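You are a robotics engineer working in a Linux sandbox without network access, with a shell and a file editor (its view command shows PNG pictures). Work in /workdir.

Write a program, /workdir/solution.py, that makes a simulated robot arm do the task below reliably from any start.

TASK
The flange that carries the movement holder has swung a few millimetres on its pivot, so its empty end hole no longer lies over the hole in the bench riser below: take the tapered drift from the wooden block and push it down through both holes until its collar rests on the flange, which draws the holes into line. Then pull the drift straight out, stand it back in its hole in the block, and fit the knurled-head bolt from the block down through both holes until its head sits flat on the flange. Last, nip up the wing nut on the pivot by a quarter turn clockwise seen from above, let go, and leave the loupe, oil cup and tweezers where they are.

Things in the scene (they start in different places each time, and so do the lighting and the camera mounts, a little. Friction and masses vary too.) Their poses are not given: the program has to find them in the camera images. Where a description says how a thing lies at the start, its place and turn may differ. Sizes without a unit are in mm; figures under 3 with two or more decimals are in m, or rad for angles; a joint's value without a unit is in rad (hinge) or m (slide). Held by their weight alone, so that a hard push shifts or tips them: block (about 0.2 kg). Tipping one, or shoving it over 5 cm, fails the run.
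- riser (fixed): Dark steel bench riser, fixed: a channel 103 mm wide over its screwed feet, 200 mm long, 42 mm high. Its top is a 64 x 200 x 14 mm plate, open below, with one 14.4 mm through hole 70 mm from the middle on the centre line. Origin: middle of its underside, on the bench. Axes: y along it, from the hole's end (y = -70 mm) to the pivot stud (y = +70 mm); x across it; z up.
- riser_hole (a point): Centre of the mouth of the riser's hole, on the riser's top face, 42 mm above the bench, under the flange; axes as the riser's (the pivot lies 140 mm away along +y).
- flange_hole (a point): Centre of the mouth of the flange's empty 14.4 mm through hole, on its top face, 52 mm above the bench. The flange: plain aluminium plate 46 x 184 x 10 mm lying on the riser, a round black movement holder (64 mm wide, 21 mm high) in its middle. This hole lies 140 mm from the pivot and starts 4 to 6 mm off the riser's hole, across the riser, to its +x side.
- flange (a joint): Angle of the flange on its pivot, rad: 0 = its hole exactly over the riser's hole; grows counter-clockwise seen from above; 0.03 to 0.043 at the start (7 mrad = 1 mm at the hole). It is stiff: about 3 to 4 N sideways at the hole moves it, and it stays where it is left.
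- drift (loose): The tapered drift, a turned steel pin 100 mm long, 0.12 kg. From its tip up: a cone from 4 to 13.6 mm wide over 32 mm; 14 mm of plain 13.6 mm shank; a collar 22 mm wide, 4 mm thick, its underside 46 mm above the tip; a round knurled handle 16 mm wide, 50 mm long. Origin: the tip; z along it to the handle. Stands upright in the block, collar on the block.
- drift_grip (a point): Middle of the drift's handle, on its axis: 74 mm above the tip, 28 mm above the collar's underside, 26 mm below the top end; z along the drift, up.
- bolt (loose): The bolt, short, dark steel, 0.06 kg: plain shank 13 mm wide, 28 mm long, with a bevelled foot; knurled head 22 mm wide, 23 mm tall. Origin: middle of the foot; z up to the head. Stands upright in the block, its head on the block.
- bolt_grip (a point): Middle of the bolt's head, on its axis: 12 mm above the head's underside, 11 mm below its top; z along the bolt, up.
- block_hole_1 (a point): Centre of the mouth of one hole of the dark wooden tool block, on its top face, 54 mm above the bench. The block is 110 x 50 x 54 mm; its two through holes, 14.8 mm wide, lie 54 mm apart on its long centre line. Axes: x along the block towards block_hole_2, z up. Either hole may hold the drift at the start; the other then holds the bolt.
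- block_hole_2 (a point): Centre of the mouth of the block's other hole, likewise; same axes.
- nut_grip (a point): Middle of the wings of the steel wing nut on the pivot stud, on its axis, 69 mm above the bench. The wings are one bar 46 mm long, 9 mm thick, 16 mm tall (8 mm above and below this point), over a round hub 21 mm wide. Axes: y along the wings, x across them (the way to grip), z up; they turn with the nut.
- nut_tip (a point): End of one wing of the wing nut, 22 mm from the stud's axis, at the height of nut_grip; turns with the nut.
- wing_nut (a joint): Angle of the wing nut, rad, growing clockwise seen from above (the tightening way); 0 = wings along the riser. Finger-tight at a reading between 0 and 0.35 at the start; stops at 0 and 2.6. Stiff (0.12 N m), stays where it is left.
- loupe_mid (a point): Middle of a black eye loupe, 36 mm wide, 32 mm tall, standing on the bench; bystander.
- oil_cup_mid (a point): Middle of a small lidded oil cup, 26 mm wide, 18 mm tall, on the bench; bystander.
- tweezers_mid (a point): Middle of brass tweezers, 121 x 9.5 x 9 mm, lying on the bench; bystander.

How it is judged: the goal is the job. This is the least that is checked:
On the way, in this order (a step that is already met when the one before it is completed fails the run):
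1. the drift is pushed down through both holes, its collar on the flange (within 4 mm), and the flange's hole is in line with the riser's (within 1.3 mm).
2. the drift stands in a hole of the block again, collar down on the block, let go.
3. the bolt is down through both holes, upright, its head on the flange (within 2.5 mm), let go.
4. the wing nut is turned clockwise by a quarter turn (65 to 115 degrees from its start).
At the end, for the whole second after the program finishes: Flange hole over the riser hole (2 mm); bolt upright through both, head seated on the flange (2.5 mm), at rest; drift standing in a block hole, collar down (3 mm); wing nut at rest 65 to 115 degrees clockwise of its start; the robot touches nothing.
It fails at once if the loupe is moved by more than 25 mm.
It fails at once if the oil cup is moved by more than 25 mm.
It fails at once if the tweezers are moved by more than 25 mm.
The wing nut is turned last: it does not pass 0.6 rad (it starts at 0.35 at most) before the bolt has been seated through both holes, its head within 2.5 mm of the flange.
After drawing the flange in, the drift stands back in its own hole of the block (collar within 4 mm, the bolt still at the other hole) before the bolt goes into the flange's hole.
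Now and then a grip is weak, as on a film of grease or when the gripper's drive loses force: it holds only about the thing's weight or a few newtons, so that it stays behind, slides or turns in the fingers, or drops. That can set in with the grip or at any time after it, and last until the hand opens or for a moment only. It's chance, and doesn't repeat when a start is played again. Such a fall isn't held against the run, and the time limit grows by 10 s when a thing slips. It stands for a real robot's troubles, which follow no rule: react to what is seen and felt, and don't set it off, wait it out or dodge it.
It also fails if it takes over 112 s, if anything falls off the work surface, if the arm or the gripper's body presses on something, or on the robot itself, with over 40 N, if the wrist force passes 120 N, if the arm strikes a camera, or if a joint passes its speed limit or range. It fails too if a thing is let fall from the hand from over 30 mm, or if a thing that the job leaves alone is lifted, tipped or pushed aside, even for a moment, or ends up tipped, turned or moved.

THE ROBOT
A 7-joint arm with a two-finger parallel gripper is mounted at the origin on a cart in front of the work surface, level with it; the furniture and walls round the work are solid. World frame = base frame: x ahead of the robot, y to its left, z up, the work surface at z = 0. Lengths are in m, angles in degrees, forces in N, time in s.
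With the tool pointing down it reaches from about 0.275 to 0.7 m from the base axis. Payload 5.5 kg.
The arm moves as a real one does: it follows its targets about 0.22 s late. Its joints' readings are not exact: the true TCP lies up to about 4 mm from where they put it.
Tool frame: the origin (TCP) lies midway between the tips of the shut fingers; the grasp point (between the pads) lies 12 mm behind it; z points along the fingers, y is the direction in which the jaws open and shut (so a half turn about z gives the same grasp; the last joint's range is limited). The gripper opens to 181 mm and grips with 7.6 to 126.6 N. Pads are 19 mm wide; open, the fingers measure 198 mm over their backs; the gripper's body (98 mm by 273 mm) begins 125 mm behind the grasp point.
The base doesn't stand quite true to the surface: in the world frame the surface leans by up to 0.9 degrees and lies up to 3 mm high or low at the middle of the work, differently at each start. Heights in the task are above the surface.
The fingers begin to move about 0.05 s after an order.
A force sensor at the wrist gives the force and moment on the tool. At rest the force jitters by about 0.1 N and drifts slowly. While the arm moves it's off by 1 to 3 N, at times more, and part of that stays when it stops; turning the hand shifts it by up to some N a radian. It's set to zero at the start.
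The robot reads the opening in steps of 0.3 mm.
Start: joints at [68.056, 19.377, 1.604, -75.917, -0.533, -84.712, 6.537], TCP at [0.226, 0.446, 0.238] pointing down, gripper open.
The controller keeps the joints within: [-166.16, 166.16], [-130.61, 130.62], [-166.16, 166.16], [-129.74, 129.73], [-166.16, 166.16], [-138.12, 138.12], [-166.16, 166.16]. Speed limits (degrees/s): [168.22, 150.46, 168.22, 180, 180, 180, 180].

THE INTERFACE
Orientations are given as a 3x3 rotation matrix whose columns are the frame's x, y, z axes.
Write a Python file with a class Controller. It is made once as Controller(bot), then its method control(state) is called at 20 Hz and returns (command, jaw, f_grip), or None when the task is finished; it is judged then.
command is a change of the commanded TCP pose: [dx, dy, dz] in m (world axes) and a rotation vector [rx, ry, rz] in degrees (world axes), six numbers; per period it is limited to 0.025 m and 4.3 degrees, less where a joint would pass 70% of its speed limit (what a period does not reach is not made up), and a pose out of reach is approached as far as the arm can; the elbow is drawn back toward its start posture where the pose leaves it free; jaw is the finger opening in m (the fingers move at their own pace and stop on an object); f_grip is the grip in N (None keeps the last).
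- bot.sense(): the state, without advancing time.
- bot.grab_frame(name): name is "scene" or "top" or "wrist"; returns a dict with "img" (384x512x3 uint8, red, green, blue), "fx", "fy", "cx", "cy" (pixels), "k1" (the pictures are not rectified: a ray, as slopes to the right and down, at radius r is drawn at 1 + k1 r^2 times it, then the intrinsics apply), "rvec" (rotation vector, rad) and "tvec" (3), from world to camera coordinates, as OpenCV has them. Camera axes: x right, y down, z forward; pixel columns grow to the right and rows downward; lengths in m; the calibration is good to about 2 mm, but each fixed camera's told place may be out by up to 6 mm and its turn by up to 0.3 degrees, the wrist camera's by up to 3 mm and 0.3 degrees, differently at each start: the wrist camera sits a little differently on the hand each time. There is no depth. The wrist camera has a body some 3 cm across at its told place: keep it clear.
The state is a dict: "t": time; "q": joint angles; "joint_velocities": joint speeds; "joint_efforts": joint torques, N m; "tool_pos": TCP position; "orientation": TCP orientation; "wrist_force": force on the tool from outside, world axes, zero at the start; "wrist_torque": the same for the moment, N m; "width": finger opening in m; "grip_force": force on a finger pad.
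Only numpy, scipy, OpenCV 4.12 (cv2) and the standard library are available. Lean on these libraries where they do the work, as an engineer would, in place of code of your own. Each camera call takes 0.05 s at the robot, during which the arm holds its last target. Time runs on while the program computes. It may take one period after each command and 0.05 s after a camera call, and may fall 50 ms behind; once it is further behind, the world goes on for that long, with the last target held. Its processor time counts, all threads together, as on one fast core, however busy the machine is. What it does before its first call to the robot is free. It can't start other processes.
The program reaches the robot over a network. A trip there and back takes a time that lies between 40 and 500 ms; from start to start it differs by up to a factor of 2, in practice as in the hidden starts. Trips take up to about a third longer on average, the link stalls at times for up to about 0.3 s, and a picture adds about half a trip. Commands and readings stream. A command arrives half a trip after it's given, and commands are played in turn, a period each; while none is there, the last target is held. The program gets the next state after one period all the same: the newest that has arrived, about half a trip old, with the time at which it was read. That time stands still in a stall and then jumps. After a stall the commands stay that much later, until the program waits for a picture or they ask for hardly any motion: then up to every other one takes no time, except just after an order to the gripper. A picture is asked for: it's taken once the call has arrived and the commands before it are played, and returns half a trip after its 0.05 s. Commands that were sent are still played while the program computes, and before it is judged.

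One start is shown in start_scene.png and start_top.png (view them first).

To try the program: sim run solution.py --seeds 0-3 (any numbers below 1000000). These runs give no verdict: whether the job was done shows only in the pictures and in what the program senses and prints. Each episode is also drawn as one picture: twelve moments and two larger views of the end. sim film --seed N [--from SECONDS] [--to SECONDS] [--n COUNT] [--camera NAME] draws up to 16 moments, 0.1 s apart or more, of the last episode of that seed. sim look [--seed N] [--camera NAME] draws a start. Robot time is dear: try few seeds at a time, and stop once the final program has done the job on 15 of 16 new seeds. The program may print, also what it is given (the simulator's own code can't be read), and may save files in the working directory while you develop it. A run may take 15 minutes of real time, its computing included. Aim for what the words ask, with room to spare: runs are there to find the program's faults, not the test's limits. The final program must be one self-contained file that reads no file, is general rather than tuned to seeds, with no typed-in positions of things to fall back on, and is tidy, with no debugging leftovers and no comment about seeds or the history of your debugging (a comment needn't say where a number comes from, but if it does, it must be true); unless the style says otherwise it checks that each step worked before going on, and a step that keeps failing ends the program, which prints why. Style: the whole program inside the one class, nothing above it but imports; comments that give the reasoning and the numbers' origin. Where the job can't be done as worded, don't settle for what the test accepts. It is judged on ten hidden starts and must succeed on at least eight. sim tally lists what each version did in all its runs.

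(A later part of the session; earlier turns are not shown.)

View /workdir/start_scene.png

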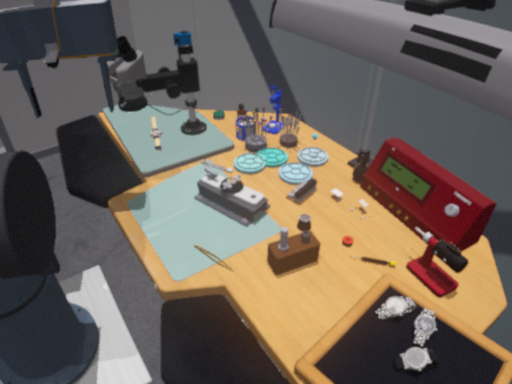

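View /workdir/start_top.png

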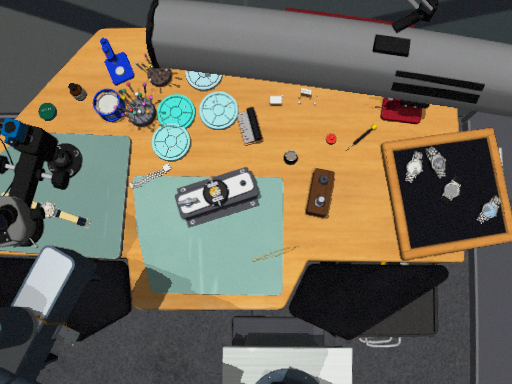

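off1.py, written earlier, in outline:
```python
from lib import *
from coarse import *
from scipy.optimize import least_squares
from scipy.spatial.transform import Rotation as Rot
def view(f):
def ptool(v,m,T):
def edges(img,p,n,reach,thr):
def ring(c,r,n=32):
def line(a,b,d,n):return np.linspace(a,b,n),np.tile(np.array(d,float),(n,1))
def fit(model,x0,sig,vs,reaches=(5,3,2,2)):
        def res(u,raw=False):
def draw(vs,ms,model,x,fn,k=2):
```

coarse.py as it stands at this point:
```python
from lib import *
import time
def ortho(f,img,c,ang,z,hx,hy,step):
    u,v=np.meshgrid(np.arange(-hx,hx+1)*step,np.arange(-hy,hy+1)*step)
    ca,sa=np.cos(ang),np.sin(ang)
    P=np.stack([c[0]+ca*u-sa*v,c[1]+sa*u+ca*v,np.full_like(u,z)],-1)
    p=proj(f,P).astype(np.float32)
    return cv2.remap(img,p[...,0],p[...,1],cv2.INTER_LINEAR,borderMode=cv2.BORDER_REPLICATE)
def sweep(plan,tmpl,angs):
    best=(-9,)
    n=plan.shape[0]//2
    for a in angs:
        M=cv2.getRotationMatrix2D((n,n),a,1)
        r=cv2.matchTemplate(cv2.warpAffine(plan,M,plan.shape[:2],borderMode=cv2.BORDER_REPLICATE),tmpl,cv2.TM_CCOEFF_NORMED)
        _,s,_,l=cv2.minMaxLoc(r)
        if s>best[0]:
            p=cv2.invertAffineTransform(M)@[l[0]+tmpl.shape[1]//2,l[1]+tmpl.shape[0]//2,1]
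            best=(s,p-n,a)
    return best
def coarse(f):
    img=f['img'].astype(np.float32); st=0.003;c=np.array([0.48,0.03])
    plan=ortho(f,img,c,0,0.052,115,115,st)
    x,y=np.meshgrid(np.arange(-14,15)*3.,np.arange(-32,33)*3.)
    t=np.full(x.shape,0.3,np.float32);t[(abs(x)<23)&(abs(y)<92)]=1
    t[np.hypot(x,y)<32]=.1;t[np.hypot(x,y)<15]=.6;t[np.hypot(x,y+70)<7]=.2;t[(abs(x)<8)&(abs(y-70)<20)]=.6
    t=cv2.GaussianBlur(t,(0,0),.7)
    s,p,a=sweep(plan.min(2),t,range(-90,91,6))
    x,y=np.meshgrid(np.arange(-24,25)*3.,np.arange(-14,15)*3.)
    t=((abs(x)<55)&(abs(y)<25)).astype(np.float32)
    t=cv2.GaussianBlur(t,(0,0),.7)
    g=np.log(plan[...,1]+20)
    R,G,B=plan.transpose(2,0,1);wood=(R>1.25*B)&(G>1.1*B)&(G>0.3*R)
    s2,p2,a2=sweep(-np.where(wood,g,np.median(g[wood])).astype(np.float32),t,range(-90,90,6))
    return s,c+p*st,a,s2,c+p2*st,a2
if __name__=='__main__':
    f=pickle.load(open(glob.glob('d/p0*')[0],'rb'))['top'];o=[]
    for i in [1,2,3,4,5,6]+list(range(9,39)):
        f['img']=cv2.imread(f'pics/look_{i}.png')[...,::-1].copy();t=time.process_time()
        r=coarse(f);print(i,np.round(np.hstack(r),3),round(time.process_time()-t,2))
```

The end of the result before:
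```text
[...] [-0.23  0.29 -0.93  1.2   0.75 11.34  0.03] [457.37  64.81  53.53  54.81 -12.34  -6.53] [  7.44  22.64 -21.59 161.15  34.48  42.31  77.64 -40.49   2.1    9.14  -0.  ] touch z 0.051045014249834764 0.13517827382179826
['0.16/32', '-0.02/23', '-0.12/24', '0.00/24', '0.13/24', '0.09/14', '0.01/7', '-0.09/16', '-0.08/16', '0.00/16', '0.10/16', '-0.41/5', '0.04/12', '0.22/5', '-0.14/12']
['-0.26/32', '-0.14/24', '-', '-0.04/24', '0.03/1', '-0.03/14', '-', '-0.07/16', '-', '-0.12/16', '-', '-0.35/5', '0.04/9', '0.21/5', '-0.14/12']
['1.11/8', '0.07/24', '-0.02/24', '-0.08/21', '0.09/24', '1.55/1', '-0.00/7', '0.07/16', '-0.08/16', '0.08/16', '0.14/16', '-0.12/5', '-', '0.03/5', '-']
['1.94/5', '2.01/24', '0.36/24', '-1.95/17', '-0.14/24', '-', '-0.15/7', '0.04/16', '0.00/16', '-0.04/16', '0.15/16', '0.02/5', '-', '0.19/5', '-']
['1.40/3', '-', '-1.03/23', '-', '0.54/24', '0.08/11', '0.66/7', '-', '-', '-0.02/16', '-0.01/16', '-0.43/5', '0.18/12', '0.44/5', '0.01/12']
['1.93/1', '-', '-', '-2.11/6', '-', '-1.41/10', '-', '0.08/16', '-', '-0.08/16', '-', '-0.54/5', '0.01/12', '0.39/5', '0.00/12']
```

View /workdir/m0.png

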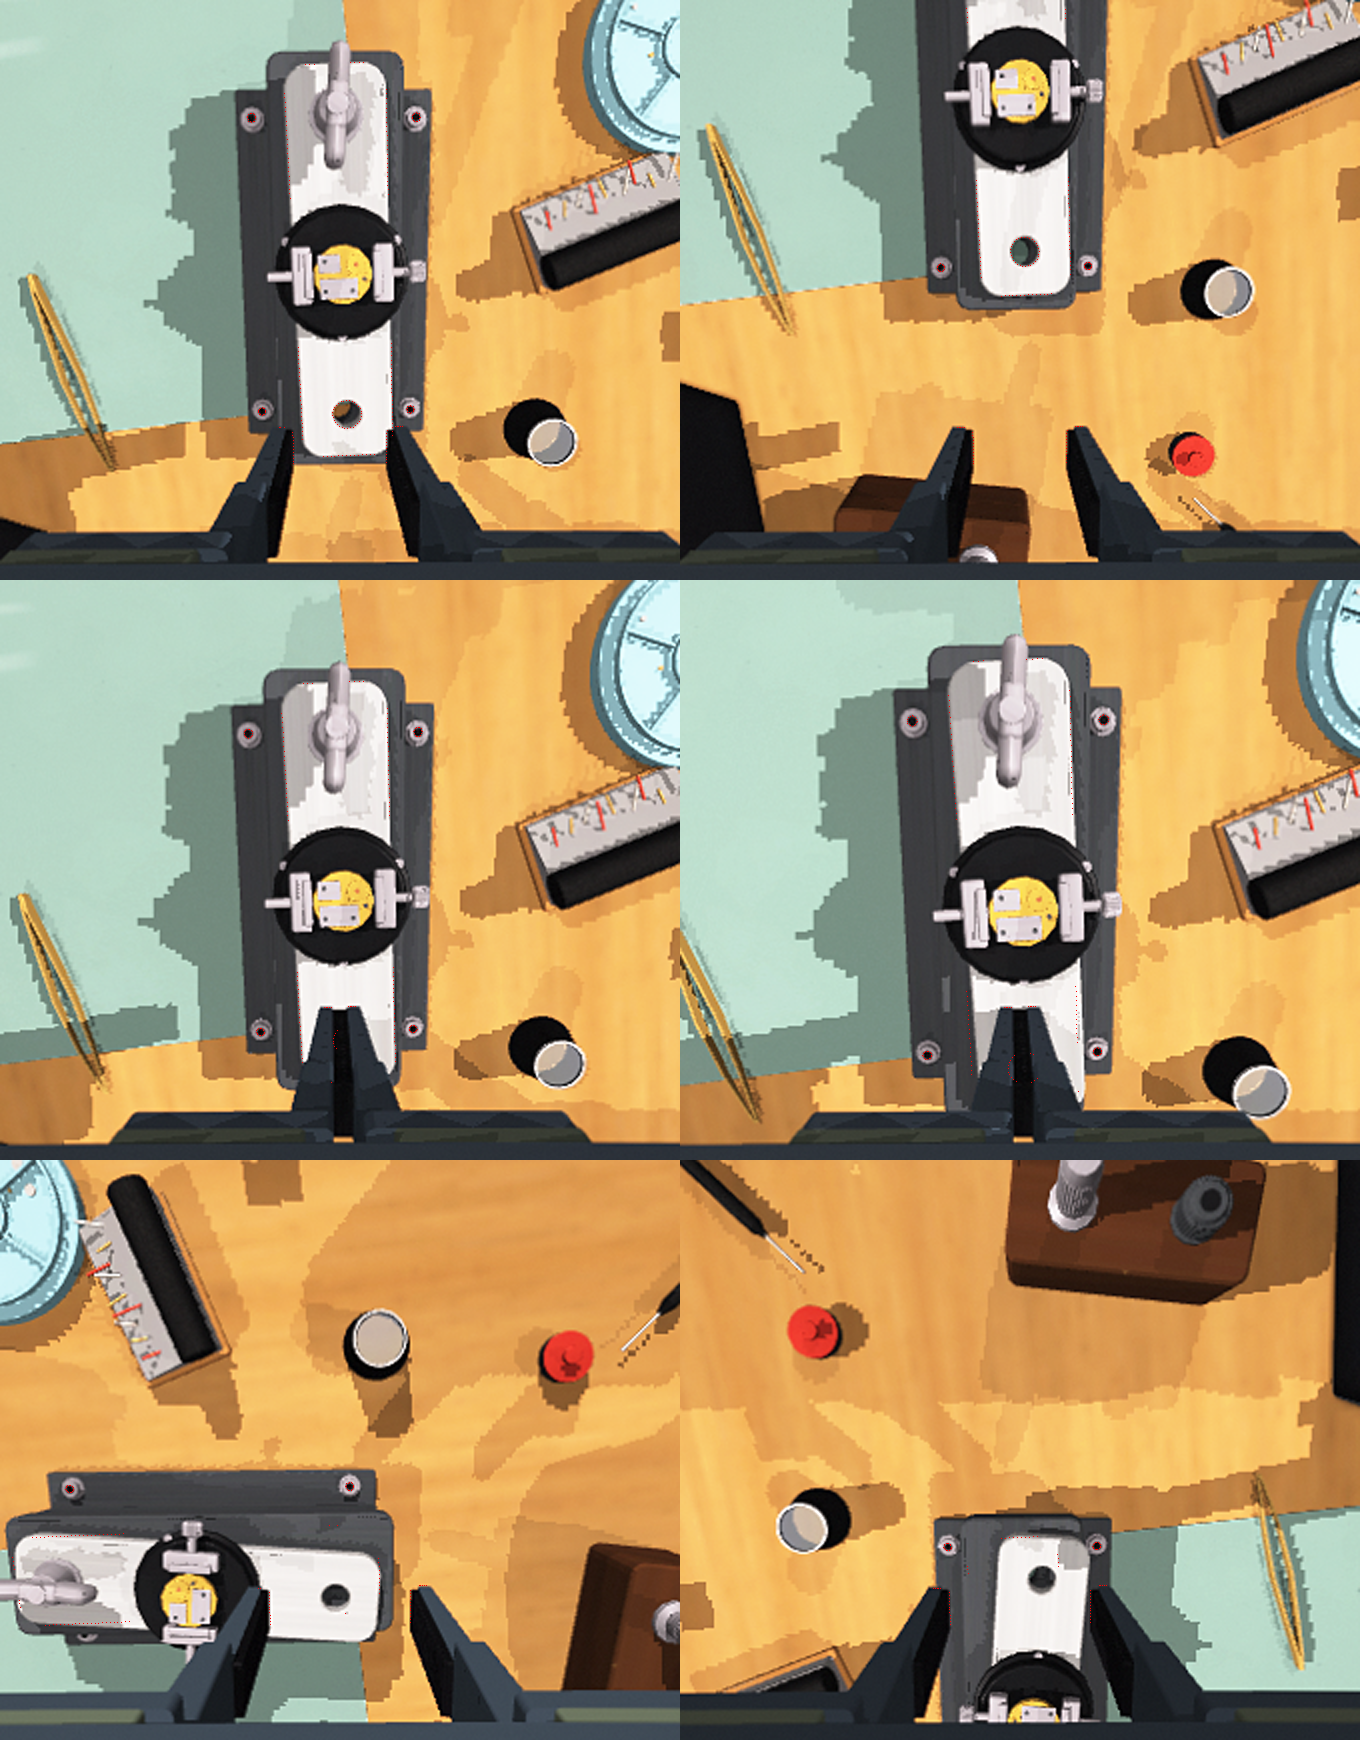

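```bash
cd /workdir; cat > off2.py <<'E'
from off1 import *
def model(x,v):
    h=x[7:10];R=Rot.from_euler('ZXY',x[10:13]).as_matrix();out=[]
    Rt=cv2.Rodrigues(x[24:27])[0]@v['R']
    W=lambda P,D:((h+P@R.T-v['p'])@Rt,D@R.T@Rt)
    Rr=cv2.Rodrigues(np.array([0,0,x[17] if v['tag'] in 'ABC' else x[27]]))[0];pv=np.array([0,.14,0])
    F=lambda P,D:W((P-pv)@Rr.T+pv,D@Rr.T)
    camf=(v['p']+v['R']@C0-h)@R
    P,D=ring(np.zeros(3),x[13]);out.append((*F(P,-D),'lum',v['w']>.01))
    for s in(-1,1):
        for a,b in((-.012,.035),(.105,.15)):
            P,D=line([s*x[14],a,0],[s*x[14],b,0],[s,0,0],24);out.append((*F(P,D),'lum',camf[0]*s<.02))
    P,D=line([-.013,x[15],0],[.013,x[15],0],[0,-1,0],14);out.append((*F(P,D),'lum',(v['w']>.01)&(camf[1]>-.03)))
    P,D=line([-.013,x[16],0],[.013,x[16],0],[0,1,0],14);out.append((*F(P,D),'lum',abs(P[:,0])>.007))
    for sx in(-1,1):
        for sy in(-1,1):
            P,D=ring(np.array([sx*x[18],sy*x[19]+.07,x[20]]),x[21],16);out.append((*W(P,-D),'lum',camf[0]*sx>-.02))
    for s in(-1,1):
        y=s*(v['w']/2+x[23])
        P,D=line([x[22],y+s*.0035,0],[x[22],y+s*.0065,0],[-1,0,0],5);out.append((P,-D*0+[1,0,0],'neg',True))
        P,D=line([x[22]-.002,y,0],[-x[22]+.002,y,0],[0,-s,0],12);out.append((P,D,'neg',v['w']>.03))
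    return out
np.set_printoptions(precision=2,suppress=True,linewidth=200)
for k,fn in enumerate(sorted(glob.glob('d/p1*'))):
    log,fr=pickle.load(open(fn,'rb'));vs=[view(f) for f in fr[1:7]]
    for v in vs:v['neg']=-v['lum']
    x0=np.r_[np.zeros(7),[[.5428,.0215,.052,-.1046],[.4526,.0645,.053,.02]][k],0,0,.0072,.023,-.0216,.1613,.033,.0423,.0777,-.040,.0021,.009,0,0,0,0,[.015,.02][k]]
    sig=np.r_[[.002]*3,[.003]*3,.003,[.005]*3,.03,.01,.01,.0005,.0005,.001,.002,.01,.003,.003,.003,.001,.003,.0005,[.01]*3,.02]
    x,ms,r=fit(model,x0,sig,vs,(5,4,3,2,2))
    print(x[:7]*1e3,x[7:13]*1e3,x[13:]*1e3,'touch z',vs[3]['p'][2],np.median(abs(np.concatenate(r))))
    for i in range(6):print([f'{np.median(a):.2f}/{len(a)}' if len(a) else '-' for a in r[i*15:i*15+15]])
E
python3 off2.py
```

```text
[ 0.32  2.18  0.16  0.41  1.54  3.22 -0.51] [ 542.82   21.27   50.74 -104.41  -12.3    14.54] [  7.23  22.86 -21.6  161.42  30.97  42.35  77.74 -39.91   2.11   9.36  -0.24  -3.96  -3.7  -10.1   50.85] touch z 0.050868274975713335 0.09820486283109174
['-0.02/32', '0.06/24', '-0.04/24', '0.06/24', '-0.03/24', '-0.01/14', '0.05/7', '0.04/16', '-0.02/16', '0.04/16', '0.02/16', '0.01/3', '-0.13/12', '-0.22/5', '0.01/12']
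['0.02/32', '0.07/24', '0.17/4', '0.08/24', '-0.15/3', '-0.00/14', '-', '-0.07/16', '-', '-0.07/16', '-', '0.02/5', '-0.05/12', '-0.18/5', '0.05/12']
['-', '0.08/23', '-0.02/24', '0.07/24', '-0.09/24', '-', '0.02/7', '-0.00/16', '-0.07/16', '0.03/16', '0.05/16', '0.15/5', '-', '-0.23/5', '-']
['-', '-0.10/19', '-0.07/24', '0.06/24', '-0.03/24', '-', '-0.07/6', '0.05/16', '-0.02/16', '0.08/16', '0.04/16', '0.12/5', '-', '0.14/5', '-']
['-', '-1.86/1', '-1.18/19', '-', '-', '0.31/9', '0.72/7', '-', '-', '-0.06/16', '-0.05/16', '-0.60/2', '0.09/12', '-0.17/5', '0.07/12']
['0.75/3', '-2.19/2', '-', '-1.00/24', '-', '-', '-', '0.09/16', '-', '-0.03/16', '-', '0.06/5', '-0.07/12', '-0.17/5', '-2.00/12']
[-0.01  0.03 -0.05  0.25  1.16  1.33  1.24] [452.76  64.68  52.12  20.75 -10.33 -10.12] [  7.36  22.67 -21.56 161.19  34.5   42.27  77.56 -39.92   2.1    9.44  -0.11   3.05  -4.39  -9.93  48.48] touch z 0.051045014249834764 0.08924120865130353
['0.23/32', '0.02/23', '-0.02/24', '0.00/24', '0.07/24', '0.03/14', '-0.06/7', '-0.08/16', '-0.05/16', '-0.00/16', '0.11/16', '-0.12/5', '-0.00/12', '-0.05/5', '-0.06/12']
['-0.16/32', '-0.05/24', '-', '-0.10/24', '-0.08/1', '-0.04/14', '-', '-0.08/16', '-', '-0.07/16', '-', '-0.04/5', '0.07/8', '-0.07/5', '-0.08/12']
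['-', '0.07/24', '0.02/24', '-0.04/21', '0.06/24', '-', '-0.04/7', '0.05/16', '-0.10/16', '0.06/16', '0.14/16', '-0.04/5', '-', '-0.05/5', '-']
['-', '-0.01/24', '0.07/24', '-0.17/17', '0.05/24', '-', '0.05/7', '0.03/16', '-0.01/16', '0.03/16', '0.14/16', '0.11/5', '-', '0.12/5', '-']
['-', '-', '-1.30/22', '-', '-', '0.10/9', '0.38/7', '-', '-', '-0.04/16', '0.02/16', '-0.00/5', '0.06/12', '0.04/5', '0.06/12']
['2.16/1', '-', '-', '-', '-', '-', '-', '-', '-', '-0.06/16', '-', '-0.11/5', '-0.08/12', '-0.00/5', '0.07/12']
```

```bash
cd /workdir; cat > off3.py <<'E'
from off1 import *
def model(x,v):
    h=x[7:10];R=Rot.from_euler('ZXY',x[10:13]).as_matrix();out=[]
    Rt=cv2.Rodrigues(x[13:16])[0]@v['R']
    W=lambda P,D:((h+P@R.T-v['p'])@Rt,D@R.T@Rt)
    camf=(v['p']+v['R']@C0-h)@R
    for s in(-1,1):
        P,D=line([-.047,s*x[16],x[18]],[.047,s*x[16],x[18]],[0,s,0],40);out.append((*W(P,D),'neg',camf[1]*s<.025))
        P,D=line([s*x[17],-.018,x[18]],[s*x[17],.018,x[18]],[s,0,0],20);out.append((*W(P,D),'neg',camf[0]*s<.055))
    for c,rings in((np.r_[x[19:21],0],((x[23],x[24],1),(x[25],x[26],-1))),(np.r_[x[21:23],0],((x[27],x[28],1),(x[29],x[30],-1)))):
        away=(c-camf)[:2]
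        for r,z,sg in rings:
            P,D=ring(c+[0,0,z],r);out.append((*W(P,D),'grey',sg*(D[:,:2]@away)>0.01))
    P,D=ring(np.r_[x[21:23],x[31]],x[32]);out.append((*W(P,-D),'lum',True))
    P,D=ring(np.r_[x[19:21],x[24]],x[33]);out.append((*W(P,D),'lum',True))
    for s in(-1,1):
        y=s*(v['w']/2-.00015)
        P,D=line([.0094,y+s*.0035,0],[.0094,y+s*.0065,0],[-1,0,0],5);out.append((P,-D*0+[1,0,0],'neg',True))
        P,D=line([.0075,y,0],[-.0075,y,0],[0,-s,0],12);out.append((P,D,'neg',v['w']>.03))
    return out
np.set_printoptions(precision=2,suppress=True,linewidth=200)
for k,fn in enumerate(sorted(glob.glob('d/p1*'))):
    log,fr=pickle.load(open(fn,'rb'));vs=[view(f) for f in fr[7:10]]
    for v in vs:v['neg']=-v['lum']
    b=onz(vs[1],[(242,150),(254,157)][k],.076);d=onz(vs[1],[(240,91),(249,98)][k],.107);a=np.arctan2(*(d-b)[[1,0]])
    x0=np.r_[np.array([[0.32,2.18,0.16,0.41,1.54,3.22,0],[0,0,0,.25,1.16,1.33,0]][k])*1e-3,(b+d)[:2]/2,.053,a,0,0,0,0,-.01,.025,.055,0,.027,0,-.027,0,.008,.054,.011,.002,.011,.021,.011,.001,.023,.0045,.008]
    sig=np.r_[[.001]*3,[.002]*3,.0003,[.005]*3,.03,.01,.01,[.005]*3,.001,.001,.001,[.001]*4,.001,.0005,.001,.002,.001,.002,.001,.002,.002,.001,.001]
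    x,ms,r=fit(model,x0,sig,vs,(5,4,3,2,2))
    print(x[:7]*1e3,x[7:16]*1e3,'\nblock',x[16:23]*1e3,'drift',x[23:27]*1e3,'bolt',x[27:]*1e3,np.median(abs(np.concatenate(r))))
    for i in range(3):print([f'{np.median(a):.2f}/{len(a)}' if len(a) else '-' for a in r[i*14:i*14+14]])
    draw(vs,ms,model,x,f'm{k}.png',4)
    a=cv2.imread(f'm{k}.png');cv2.imwrite(f'm{k}.png',np.hstack([a[500:1100,500:900],a[200:800,1830:2230],a[1660:2260,480:1000]]))
cv2.imwrite('m.png',np.vstack([cv2.imread('m0.png'),cv2.imread('m1.png')]))
E
python3 off3.py
```

View /workdir/m.png

```text
[ 0.54  1.96 -0.82  1.65  2.42  3.89 -0.03] [ 475.65 -139.15   52.77 -219.72   -4.35   10.5     0.67   -3.21  -11.11] 
block [ 25.04  54.99  -1.14  27.23   0.22 -26.96   0.13] drift [ 6.96 54.35 11.08  1.54] bolt [10.22 20.07 10.76  0.76 23.47  4.16  6.55] 0.09232574591941263
['0.04/40', '0.13/20', '-0.01/40', '-', '0.03/13', '0.02/13', '0.00/15', '-0.03/15', '-0.02/32', '-0.04/32', '-0.24/5', '0.03/12', '-0.38/5', '0.18/12']
['-0.03/40', '-0.01/20', '0.03/40', '0.02/20', '-0.01/14', '0.03/14', '0.07/11', '-0.00/11', '0.03/32', '-0.02/32', '-0.07/5', '0.02/7', '1.92/2', '-0.20/6']
['0.00/33', '-0.11/19', '-', '-0.06/20', '-0.23/7', '-0.05/15', '-0.11/15', '0.01/15', '0.02/32', '0.09/21', '1.91/1', '-0.05/12', '-0.36/5', '0.09/12']
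[-0.56 -0.05 -0.3   3.05  1.4   1.7  -0.02] [496.28 -93.64  54.78 -40.56  21.13  -0.77  -5.34   2.18 -11.32] 
block [ 24.89  54.83  -0.36  26.88  -0.75 -27.05  -0.67] drift [ 6.81 54.07 11.04  1.83] bolt [10.12 20.39 10.69  1.44 23.86  4.18  6.52] 0.10075864231708359
['0.01/40', '0.09/20', '-0.04/40', '-', '0.14/14', '0.03/14', '0.03/15', '-0.03/15', '0.02/32', '0.10/32', '-0.29/5', '0.08/12', '-0.11/5', '0.15/12']
['0.04/40', '-0.07/20', '0.05/40', '0.23/20', '-0.26/12', '-0.07/12', '0.02/12', '0.04/12', '0.02/32', '-0.11/31', '-0.17/5', '0.16/12', '-0.10/5', '0.12/12']
['-0.03/28', '-0.01/20', '-', '-0.09/20', '0.24/14', '0.05/14', '-0.04/15', '0.02/15', '-0.01/32', '0.11/32', '-0.20/5', '0.07/12', '-0.28/5', '0.14/12']
```

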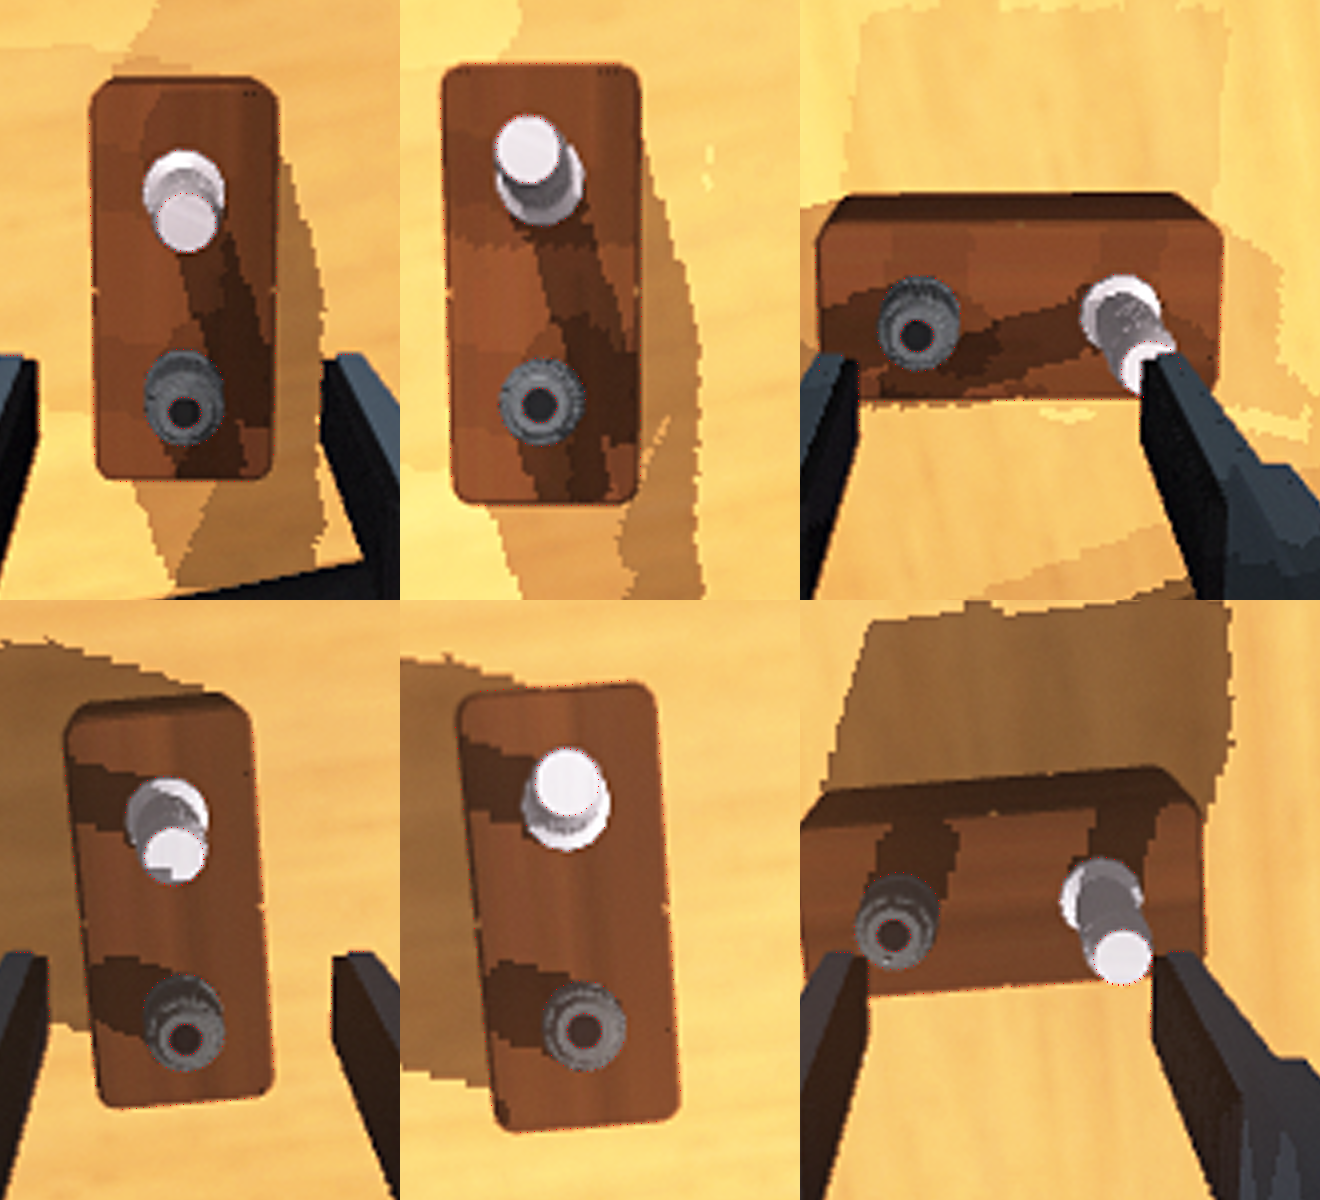

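```bash
cd /workdir; cat > solution.py <<'E'
import cv2
import numpy as np
from scipy.optimize import least_squares
from scipy.spatial.transform import Rotation


class Controller:
    DT = 0.05
    UP = np.array([0.0, 0.0, 1.0])
    CARRY = 0.088
    GRIP = 30.0
    PIECE = {
        "drift": dict(length=0.046, width=0.016, tip=0.012, height=0.054),
        "bolt": dict(length=0.028, width=0.022, tip=0.004, height=0.023),
    }

    class Failure(Exception):
        pass

    def __init__(self, bot):
        self.bot = bot
        self.state = None
        self.jaw, self.grip = 0.181, self.GRIP
        self.mount = np.zeros(6)
        self.steps = self.job()

    def control(self, state):
        if self.state is None:
            self.pos = np.array(state["tool_pos"])
            self.rot = np.array(state["orientation"])
        self.state = state
        try:
            pos, rot = next(self.steps)
        except StopIteration:
            return None
        except self.Failure as why:
            print("Stopped:", why)
            return None
        turn = Rotation.from_matrix(rot @ self.rot.T).as_rotvec(degrees=True)
        command = np.r_[pos - self.pos, turn]
        self.pos, self.rot = pos, rot
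        return command, self.jaw, self.grip

    def say(self, text):
        print(f"{self.state['t']:5.1f} s  {text}")

    # ---- job
    def job(self):
        yield from self.survey()
        yield from self.take("drift", self.block_hole("drift"))
        yield from self.put_drift()
        yield from self.lift()
        yield from self.settle()
        v = self.snap()
        self.riser = self.fit_riser([v], False)
        self.say(f"swing {self.riser[9]*140:.2f}")
        yield from self.put("drift", self.block_hole("drift"))
        yield from self.release()
        yield from self.move(self.block_hole("bolt") + 0.07 * self.UP)
        yield from self.settle()
        self.block = self.fit_block([self.snap()], False)
        yield from self.take("bolt", self.block_hole("bolt"))
        yield from self.put("bolt", self.riser_hole(0.5))
        yield from self.release()
        yield from self.settle()
        self.snap()
        yield from self.nut()

    def survey(self):
        self.read_mount()
        top = self.snap("top")
        middle, yaw = self.find_riser(top, np.array([0.48, 0.03]), 0.345, 0.003, np.radians(np.arange(0, 360, 6)))
        centre, angle = self.find_block(top, np.array([0.48, 0.03]), 0.345, 0.003, np.radians(np.arange(-90, 90, 6)))
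        hole = middle - 0.07 * np.array([-np.sin(yaw), np.cos(yaw)])
        views = []
        for xy, z, jaw in ((hole + [-0.08, 0.02], 0.125, 0.181), (hole, 0.125, 0.1),
                           (centre + [-0.08, 0], 0.128, 0.16), (centre, 0.128, 0.13)):
            self.jaw = jaw
            yield from self.move(np.r_[xy, z], self.facing(0))
            yield from self.settle()
            views.append(self.snap())
        self.mount = self.fit(self.finger_model, self.mount, [0.002] * 3 + [0.003] * 3, views, (7, 5, 3, 2))[0]
        for v in views:
            self.place_camera(v)
        fan = np.radians(np.arange(-8, 9, 2))
        middle, yaw = self.find_riser(views[0], middle, 0.13, 0.0015, yaw + fan)
        yaw -= 0.036
        hole = middle + self.yawed(yaw)[:2, :2] @ [-0.0025, -0.07]
        self.riser = np.r_[hole, 0.052, yaw, np.zeros(5), 0.036]
        self.riser = self.fit_riser(views[:2], True)
        centre, angle = self.find_block(views[2], centre, 0.1, 0.0015, angle + fan)
        fits = []
        for flip in (0, np.pi):
            self.block = np.r_[centre, self.riser[2] + 0.002, angle + flip, np.zeros(9)]
            fits.append((self.fit_block(views[2:], True), self.support))
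        self.block = max(fits, key=lambda f: f[1])[0]
        self.say(f"mount {np.round(self.mount*1e3,1)} riser {np.round(self.riser*1e3,1)} block {np.round(self.block*1e3,1)} {[round(f[1],2) for f in fits]}")

    def block_hole(self, name):
        spot = np.r_[0.027 + self.block[9], self.block[10], 0] if name == "drift" else np.r_[-0.027 + self.block[11], self.block[12], 0]
        return self.block[:3] + self.attitude(self.block) @ spot

    def riser_hole(self, share):
        return self.riser[:3] + self.attitude(self.riser) @ [share * 0.14 * self.riser[9], 0, 0]

    def take(self, name, seat):
        piece = self.PIECE[name]
        self.jaw = piece["width"] + 0.016
        yield from self.move(np.r_[seat[:2], self.pos[2]])
        yield from self.settle()
        yield from self.move(seat + piece["tip"] * self.UP, speed=0.1)
        yield from self.settle(0.0004)
        self.jaw = 0.0
        yield from self.wait(0.7)
        self.snap()
        self.held = (self.state["tool_pos"] - seat)
        self.say(f"{name} held {np.round(self.held*1e3,2)} width {self.state['width']}")
        self.held[1] = 0
        yield from self.lift()
        yield from self.settle()
        self.snap()

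    def lift(self):
        yield from self.move(np.r_[self.pos[:2], self.riser[2] + self.CARRY], speed=0.1)

    def put_drift(self):
        entry = self.riser_hole(0.6) + self.held
        yield from self.move(np.r_[entry[:2], self.pos[2]])
        yield from self.settle()
        self.snap()
        self.zero = self.state["wrist_force"]
        yield from self.move(entry + 0.041 * self.UP, speed=0.08)
        goal = self.riser_hole(-0.1) + self.held
        yield from self.move(goal + 0.022 * self.UP, speed=0.03)
        yield from self.move(goal + 0.002 * self.UP, speed=0.03)
        yield from self.press(goal[2] - 0.004)
        self.say(f"drift at {np.round((self.state['tool_pos']-goal)*1e3,2)}")
        self.snap()

    def press(self, floor):
        while self.state["wrist_force"][2] - self.zero[2] < 4 and self.pos[2] > floor:
            yield self.pos - 0.00015 * self.UP, self.rot
        yield from self.move(np.r_[self.pos[:2], self.state["tool_pos"][2] - 0.0002])
        yield from self.wait(0.3)

    def put(self, name, seat):
        goal = seat + self.held
        yield from self.move(np.r_[goal[:2], self.pos[2]])
        yield from self.settle()
        self.snap()
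        self.zero = self.state["wrist_force"]
        if name == "bolt":
            yield from self.move(goal + 0.030 * self.UP, speed=0.08)
            yield from self.settle(0.0004)
            self.snap()
            yield from self.move(goal + 0.025 * self.UP, speed=0.01)
            yield from self.settle()
            self.say(f"mouth {np.round((self.state['tool_pos']-goal)*1e3,2)} {np.round(self.state['wrist_force']-self.zero,1)}")
        yield from self.move(goal + 0.002 * self.UP, speed=0.04)
        yield from self.press(goal[2] - 0.003)
        self.say(f"{name} at {np.round((self.state['tool_pos']-goal)*1e3,2)} width {self.state['width']}")

    def release(self):
        self.jaw = self.state["width"] + 0.016
        yield from self.wait(0.4)
        yield from self.move(np.r_[self.pos[:2], self.riser[2] + 0.072], speed=0.15)

    def nut(self):
        pivot = self.riser[:3] + self.attitude(self.riser) @ [0, 0.14, 0]
        az = self.riser[3] + np.pi / 2 - 0.175
        self.jaw = 0.06
        yield from self.move(pivot + 0.055 * self.UP, self.facing(az))
        yield from self.settle()
        self.snap()
        self.jaw = 0.03
        yield from self.move(pivot + 0.012 * self.UP, speed=0.08)
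        yield from self.settle(0.0004)
        self.jaw = 0
        yield from self.wait(0.7)
        self.say(f"nut width {self.state['width']}")
        yield from self.move(self.pos, self.facing(az - np.pi / 2), rate=50)
        yield from self.settle()
        self.jaw = 0.03
        yield from self.wait(0.4)
        yield from self.move(pivot + 0.055 * self.UP)
        self.jaw = 0.06
        yield from self.settle()
        self.snap()

    # ---- motion
    @staticmethod
    def yawed(angle):
        return Rotation.from_euler("z", angle).as_matrix()

    def facing(self, azimuth):
        return self.yawed(azimuth) @ np.diag([1.0, -1.0, -1.0])

    def move(self, pos, rot=None, speed=0.3, rate=75):
        start, start_rot = self.pos, self.rot
        turn = Rotation.from_matrix((start_rot if rot is None else rot) @ start_rot.T).as_rotvec()
        way = np.linalg.norm(pos - start)
        time = max(1.5 * way / speed, 1.5 * np.degrees(np.linalg.norm(turn)) / rate, np.sqrt(6 * way / 1.2))
        for u in np.linspace(0, 1, int(time / self.DT) + 2)[1:]:
            u = u * u * (3 - 2 * u)
            yield start + u * (pos - start), Rotation.from_rotvec(u * turn).as_matrix() @ start_rot

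    def wait(self, seconds):
        for _ in range(round(seconds / self.DT)):
            yield self.pos, self.rot

    def settle(self, tolerance=0.003):
        yield from self.wait(0.3)
        for _ in range(30):
            error = self.state["tool_pos"] - self.pos
            if np.linalg.norm(error * [1, 1, 0.5]) < tolerance and np.abs(self.state["joint_velocities"]).max() < 4:
                return
            yield self.pos, self.rot

    # ---- cameras
    def read_mount(self):
        frame = self.bot.grab_frame("wrist")
        axes = cv2.Rodrigues(np.array(frame["rvec"], float))[0].T
        self.told = (self.rot.T @ (-axes @ frame["tvec"] - self.pos), self.rot.T @ axes)

    def snap(self, name="wrist"):
        view = dict(self.bot.grab_frame(name))
        view["rgb"] = rgb = view["img"].astype(np.float32)
        view["axes"] = cv2.Rodrigues(np.array(view["rvec"], float))[0].T
        view["eye"] = -view["axes"] @ view["tvec"]
        if name == "wrist":
            view["rot"] = view["axes"] @ self.told[1].T
            view["pos"] = view["eye"] - view["rot"] @ self.told[0]
            view["width"] = self.bot.sense()["width"]
            view["light"] = rgb.mean(2)
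            view["dark"] = -view["light"]
            view["grey"] = -200 * (rgb[..., 0] - rgb[..., 2]) / (rgb[..., 0] + rgb[..., 2] + 10)
            self.place_camera(view)
        return view

    def camera_on_hand(self, mount):
        return self.told[0] + mount[:3], self.told[1] @ cv2.Rodrigues(mount[3:])[0]

    def place_camera(self, view):
        eye, axes = self.camera_on_hand(self.mount)
        view["eye"], view["axes"] = view["pos"] + view["rot"] @ eye, view["rot"] @ axes
        free = np.zeros(view["light"].shape, np.uint8)
        free[4:260, 4:-4] = 1
        for side in (-1, 1):
            corners = [(x, side * (view["width"] / 2 + y), z) for x in (-0.012, 0.012)
                       for y, z in ((-0.002, 0.002), (0.011, 0.002), (-0.002, -0.1), (0.027, -0.1))]
            outline = self.pixels(view, (np.array(corners) - eye) @ axes)
            cv2.fillConvexPoly(free, cv2.convexHull(outline.round().astype(np.int32)), 0)
        view["free"] = free

    @staticmethod
    def pixels(view, points):
        slope = points[..., :2] / points[..., 2:]
        slope = slope * (1 + view["k1"] * (slope ** 2).sum(-1, keepdims=True))
        return slope * [view["fx"], view["fy"]] + [view["cx"], view["cy"]]

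    def plan(self, view, centre, z, half, step):
        ticks = np.arange(-round(half / step), round(half / step) + 1) * step
        x, y = np.meshgrid(centre[0] + ticks, centre[1] + ticks)
        at = self.pixels(view, (np.dstack([x, y, np.full_like(x, z)]) - view["eye"]) @ view["axes"])
        return cv2.remap(view["rgb"], at.astype(np.float32), None, cv2.INTER_LINEAR, borderMode=cv2.BORDER_REPLICATE)

    @staticmethod
    def sweep(plans, template, centre, step, angles):
        template = cv2.GaussianBlur(template.astype(np.float32), (0, 0), 0.7)
        n = len(plans[0]) // 2
        best = (-1.0,)
        for angle in angles:
            turn = cv2.getRotationMatrix2D((n, n), np.degrees(angle), 1)
            score = np.min([cv2.matchTemplate(cv2.warpAffine(plan, turn, plan.shape, borderMode=cv2.BORDER_REPLICATE),
                                              template, cv2.TM_CCOEFF_NORMED) for plan in plans], 0)
            _, peak, _, at = cv2.minMaxLoc(score)
            if peak > best[0]:
                at = cv2.invertAffineTransform(turn) @ [at[0] + template.shape[1] // 2, at[1] + template.shape[0] // 2, 1]
                best = (peak, centre + (at - n) * step, angle)
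        return best

    @staticmethod
    def grid(half_x, half_y, step):
        nx, ny = round(half_x / step), round(half_y / step)
        return np.meshgrid(np.arange(-nx, nx + 1) * step, np.arange(-ny, ny + 1) * step)

    def find_riser(self, view, centre, half, step, angles):
        x, y = self.grid(0.042, 0.096, step)
        shade = np.where((abs(x) < 0.023) & (abs(y) < 0.092), 1.0, 0.3)
        shade[np.hypot(x, y) < 0.032] = 0.1
        shade[np.hypot(x, y) < 0.015] = 0.6
        shade[np.hypot(x, y + 0.07) < 0.007] = 0.2
        shade[(abs(x) < 0.008) & (abs(y - 0.07) < 0.02)] = 0.6
        score, middle, yaw = self.sweep([self.plan(view, centre, 0.052, half, step).min(2)], shade, centre, step, angles)
        if score < 0.4:
            raise self.Failure("the riser is not to be seen")
        return middle, yaw

    def find_block(self, view, centre, half, step, angles):
        x, y = self.grid(0.072, 0.042, step)
        red, green, blue = self.plan(view, centre, 0.054, half, step).transpose(2, 0, 1)
        wood = (red > 1.25 * blue) & (green > 1.1 * blue) & (green > 0.3 * red)
        dark = -np.log(green + 20)
        plans = [dark, np.where(wood, dark, np.median(dark[wood]))]
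        score, middle, yaw = self.sweep(plans, (abs(x) < 0.055) & (abs(y) < 0.025), centre, step, angles)
        if score < 0.4:
            raise self.Failure("the block is not to be seen")
        return middle, yaw

    # ---- edge fits
    @staticmethod
    def ring(centre, radius, count=32):
        angle = np.arange(count) * 2 * np.pi / count
        out = np.c_[np.cos(angle), np.sin(angle), np.zeros(count)]
        return centre + radius * out, out

    @staticmethod
    def line(start, end, out, count):
        return np.linspace(start, end, count), np.tile(np.array(out, float), (count, 1))

    @staticmethod
    def attitude(pose):
        return Rotation.from_euler("ZXY", pose[3:6]).as_matrix()

    def body_to_camera(self, pose, view):
        skew, body = cv2.Rodrigues(pose[6:9])[0], self.attitude(pose)
        eye = view["pos"] + skew @ (view["eye"] - view["pos"])
        return (eye - pose[:3]) @ body, body.T @ skew @ view["axes"]

    def finger_model(self, mount, view):
        edges = []
        for side in (-1, 1):
            y = side * (view["width"] / 2 - 0.00015)
            edges.append((*self.line([0.0094, y + side * 0.003, 0], [0.0094, y + side * 0.0068, 0], [1, 0, 0], 6), "dark", None))
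            edges.append((*self.line([0.0075, y, 0], [-0.0075, y, 0], [0, -side, 0], 12), "dark", None))
        return (*self.camera_on_hand(mount), edges)

    def riser_model(self, pose, view):
        eye, axes = self.body_to_camera(pose, view)
        points, out = self.ring(np.zeros(3), 0.00725)
        flange = [(points, -out, True)]
        for side in (-1, 1):
            for start, end in ((-0.012, 0.035), (0.105, 0.15)):
                flange.append((*self.line([side * 0.0228, start, 0], [side * 0.0228, end, 0], [side, 0, 0], 20), side * eye[0] < 0.035))
        flange.append((*self.line([-0.013, -0.0216, 0], [0.013, -0.0216, 0], [0, -1, 0], 14), eye[1] > -0.035))
        points, out = self.line([-0.013, 0.1613, 0], [0.013, 0.1613, 0], [0, 1, 0], 14)
        flange.append((points, out, abs(points[:, 0]) > 0.007))
        swing, pivot = self.yawed(pose[9]).T, np.array([0, 0.14, 0])
        edges = [((points - pivot) @ swing + pivot, out @ swing, "light", seen) for points, out, seen in flange]
        for side in (-1, 1):
            for y in (-0.0077, 0.1477):
                points, out = self.ring(np.array([side * 0.0423, y, -0.04]), 0.0021, 12)
                edges.append((points, -out, "light", side * eye[0] > -0.03))
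        return eye, axes, edges

    def piece_edges(self, name, seat, eye):
        edges = []
        outline = ((0.0069, 0.054, 1), (0.011, 0.0016, -1)) if name == "drift" else ((0.0102, 0.0203, 1), (0.0107, 0.001, -1))
        for radius, z, side in outline:
            points, out = self.ring(seat + z * self.UP, radius)
            edges.append((points, out, "grey", side * (out @ (seat - eye)) > 0.01))
        if name == "drift":
            edges.append((*self.ring(seat + 0.054 * self.UP, 0.00655), "light", True))
        else:
            edges.append((*self.ring(seat + 0.0233 * self.UP, 0.00417), "dark", True))
        return edges

    def block_model(self, pose, view):
        eye, axes = self.body_to_camera(pose, view)
        edges = []
        for side in (-1, 1):
            edges.append((*self.line([-0.047, side * 0.025, -0.0008], [0.047, side * 0.025, -0.0008], [0, side, 0], 30), "dark", side * eye[1] < 0.025))
            edges.append((*self.line([side * 0.055, -0.018, -0.0008], [side * 0.055, 0.018, -0.0008], [side, 0, 0], 16), "dark", side * eye[0] < 0.055))
        edges += self.piece_edges("drift", np.r_[0.027 + pose[9], pose[10], 0], eye)
        edges += self.piece_edges("bolt", np.r_[-0.027 + pose[11], pose[12], 0], eye)
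        return eye, axes, edges

    def fit_riser(self, views, first):
        if first:
            spread = [0.005] * 3 + [0.03, 0.01, 0.01, 0.004, 0.004, 0.012, 0.01]
        else:
            spread = [0.002, 0.002, 0.0001, 0.005] + [0.001] * 5 + [0.02]
            self.riser[9] = 0.002
        pose, self.support = self.fit(self.riser_model, self.riser, spread, views, (6, 4, 3, 2) if first else (3, 2, 2))
        return pose

    def fit_block(self, views, first):
        if first:
            spread = [0.005] * 3 + [0.03, 0.007, 0.007, 0.004, 0.004, 0.012] + [0.0004] * 4
        else:
            spread = [0.003, 0.003, 0.0001, 0.05] + [0.001] * 5 + [0.0004] * 4
        pose, self.support = self.fit(self.block_model, self.block, spread, views, (6, 4, 3, 2))
        return pose

    @staticmethod
    def find_edges(image, at, normal, reach):
        along = np.arange(-reach - 1, reach + 1.01, 0.25)
        track = (at[:, None] + normal[:, None] * along[:, None]).astype(np.float32)
        profile = cv2.remap(image, track, None, cv2.INTER_LINEAR, borderMode=cv2.BORDER_REPLICATE)
        drop, along = profile[:, :-6] - profile[:, 6:], along[3:-3]
        best = np.argmax(drop * np.exp(-0.5 * (along / reach) ** 2), 1)
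        peak = drop[np.arange(len(at)), best]
        weight = np.clip(drop - 0.5 * peak[:, None], 0, None) * (abs(along - along[best, None]) < 1.3)
        return weight @ along / (weight.sum(1) + 1e-9), peak > 10

    def fit(self, model, guess, spread, views, reaches):
        spread = np.array(spread)

        def drawn(u):
            at = []
            for view in views:
                eye, axes, edges = model(guess + u * spread, view)
                at.append(self.pixels(view, (np.vstack([edge[0] for edge in edges]) - eye) @ axes))
            return np.vstack(at)

        def misses(u):
            return ((drawn(u) - found) * normals).sum(1)[used]

        u = np.zeros(len(guess))
        for reach in reaches:
            rows = []
            for view in views:
                eye, axes, edges = model(guess + u * spread, view)
                for points, out, channel, seen in edges:
                    at = self.pixels(view, (points - eye) @ axes)
                    normal = self.pixels(view, (points + 0.001 * out - eye) @ axes) - at
                    normal /= np.linalg.norm(normal, axis=1, keepdims=True)
                    shift, sharp = self.find_edges(view[channel], at, normal, reach)
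                    if seen is None:
                        seen = np.ones(len(at), bool)
                    else:
                        seen = seen & (cv2.remap(view["free"], at[None].astype(np.float32), None, cv2.INTER_NEAREST)[0] > 0)
                    rows.append((at + normal * shift[:, None], normal, seen & sharp, seen))
            found, normals, used, expected = (np.concatenate(column) for column in zip(*rows))
            scale = 0.12 * reach
            u = least_squares(lambda u: np.r_[0.5 * np.arcsinh(misses(u) / scale), u], u, max_nfev=4).x
        return guess + u * spread, (abs(misses(u)) < 0.6).sum() / max(expected.sum(), 1)
E
cat > devtail.py <<'E'


import pickle as _pk, time as _tm
_Base = Controller
class Controller(_Base):
    def __init__(self, bot):
        super().__init__(bot); self._log=[]; self._fr=[]; self._name=f'/workdir/d/r_{int(_tm.time()*1000)%10**9}.pkl'; print(self._name)
    def snap(self, name="wrist"):
        v=super().snap(name)
        f={k:v[k] for k in ('img','fx','fy','cx','cy','k1','rvec','tvec')}
        f.update(name=name,t=self.state['t'],width=v.get('width'),vars={k:np.copy(x) for k,x in vars(self).items() if isinstance(x,np.ndarray)})
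        self._fr.append(f); return v
    def control(self, st):
        try: r=super().control(st)
        except Exception:
            import traceback; print(traceback.format_exc()); r=None
        self._log.append(dict(st,cmd=self.pos.copy(),jaw=self.jaw))
        if r is None or len(self._log)%400==0: _pk.dump((self._log,self._fr,self.told),open(self._name,'wb'))
        return r
E
cat > rp.py <<'E'
import pickle,numpy as np,cv2,glob,sys
from solution import Controller
np.set_printoptions(precision=2,suppress=True,linewidth=200)
class Bot:
    def grab_frame(s,n):return s.f
    def sense(s):return {'width':s.f['width']}
def load(fn):
    log,fr,told=pickle.load(open(fn,'rb'));c=Controller(Bot());c.told=told;c.state=log[0];return c,log,fr
def view(c,f):
    for k,x in f['vars'].items():setattr(c,k,x.copy())
    c.bot.f=f;return c.snap(f['name'])
def show(log,a,b,k=1):
    for s in log[::k]:
        if a<=s['t']<=b:print(f"{s['t']:.2f}",s['cmd']*1e3,(s['tool_pos']-s['cmd'])*1e3,s['wrist_force'].round(1),s['wrist_torque'],round(s['width']*1e3,1),round(s['grip_force'],1))
def sheet(frs,fn,k=3,n=5,box=(160,270,210,320)):
    t=[]
    for f in frs:
        i=cv2.resize(f['img'][box[0]:box[1],box[2]:box[3],::-1],None,fx=k,fy=k,interpolation=cv2.INTER_CUBIC);cv2.putText(i,f"{f['t']:.1f}",(3,16),0,.6,(0,0,255),2);t.append(i)
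    while len(t)%n:t.append(t[0]*0)
    cv2.imwrite(fn,np.vstack([np.hstack(t[i:i+n]) for i in range(0,len(t),n)]))
E
cat > t0.py <<'E'
from rp import *
import time
o=pickle.load(open(glob.glob('d/p0*')[0],'rb'));c=Controller(Bot())
for i in [1,2,3,4,5,6]+list(range(9,39)):
    f=o['top'];f['img']=cv2.imread(f'pics/look_{i}.png')[...,::-1].copy();c.bot.f=f;v=c.snap('top');t=time.process_time()
    print(i,np.hstack(c.find_riser(v,np.array([.48,.03]),.345,.003,np.radians(np.arange(0,360,6)))),np.hstack(c.find_block(v,np.array([.48,.03]),.345,.003,np.radians(np.arange(-90,90,6)))),round(time.process_time()-t,2))
E
python3 t0.py
```

```text
1 [0.43 0.25 0.42] [ 0.52 -0.15 -0.42] 0.2
2 [0.47 0.19 5.97] [ 0.47 -0.16  0.1 ] 0.19
3 [0.51 0.12 0.1 ] [ 0.53 -0.13 -0.31] 0.2
4 [0.43 0.17 5.97] [ 0.48 -0.13  0.1 ] 0.19
5 [0.44 0.2  6.18] [ 0.47 -0.17  0.42] 0.2
6 [0.49 0.12 6.18] [ 0.54 -0.1  -0.31] 0.19
9 [0.5  0.08 6.07] [ 0.42 -0.15 -0.1 ] 0.2
10 [0.41 0.2  0.31] [ 0.46 -0.11  0.  ] 0.19
11 [0.54 0.1  0.21] [ 0.43 -0.18 -0.1 ] 0.2
12 [0.51 0.13 6.07] [ 0.53 -0.04  0.42] 0.2
13 [0.49 0.12 6.07] [ 0.51 -0.1  -0.1 ] 0.19
14 [0.47 0.21 5.97] [ 0.53 -0.16  0.21] 0.19
15 [0.54 0.13 6.07] [ 0.53 -0.13  0.42] 0.19
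16 [0.41 0.2  0.31] [ 0.52 -0.1   0.1 ] 0.19
17 [0.49 0.09 5.97] [ 0.45 -0.18  0.42] 0.19
18 [0.55 0.13 6.18] [ 0.53 -0.17  0.21] 0.19
19 [0.44 0.18 6.18] [ 0.48 -0.12 -0.42] 0.19
20 [0.49 0.1  5.97] [ 0.47 -0.11 -0.31] 0.19
21 [0.48 0.17 5.97] [ 0.48 -0.07  0.31] 0.19
22 [0.44 0.14 0.1 ] [ 0.48 -0.08 -0.1 ] 0.19
23 [0.51 0.09 5.97] [ 0.42 -0.13  0.1 ] 0.19
24 [0.48 0.1  0.1 ] [ 0.44 -0.11  0.  ] 0.19
25 [0.53 0.13 5.97] [ 0.51 -0.09 -0.1 ] 0.19
26 [0.43 0.21 0.  ] [ 0.45 -0.16  0.21] 0.19
27 [0.54 0.1  6.18] [ 0.45 -0.12 -0.21] 0.19
28 [0.49 0.04 0.21] [ 0.48 -0.16 -0.31] 0.19
29 [0.49 0.16 6.18] [ 0.52 -0.05  0.31] 0.19
30 [0.51 0.15 5.97] [ 0.48 -0.02  0.21] 0.19
31 [0.4  0.12 6.07] [ 0.46 -0.13 -0.21] 0.19
32 [0.41 0.21 0.1 ] [ 0.5  -0.14  0.1 ] 0.19
33 [0.54 0.02 0.  ] [ 0.49 -0.12 -0.21] 0.19
34 [0.42 0.21 6.18] [ 0.45 -0.11 -0.1 ] 0.19
35 [0.47 0.15 6.07] [ 0.52 -0.09  0.  ] 0.19
36 [0.47 0.21 0.21] [ 0.53 -0.15  0.31] 0.19
37 [0.51 0.13 0.31] [ 0.49 -0.12  0.31] 0.19
38 [0.46 0.13 0.  ] [ 0.46 -0.14 -0.31] 0.19
```

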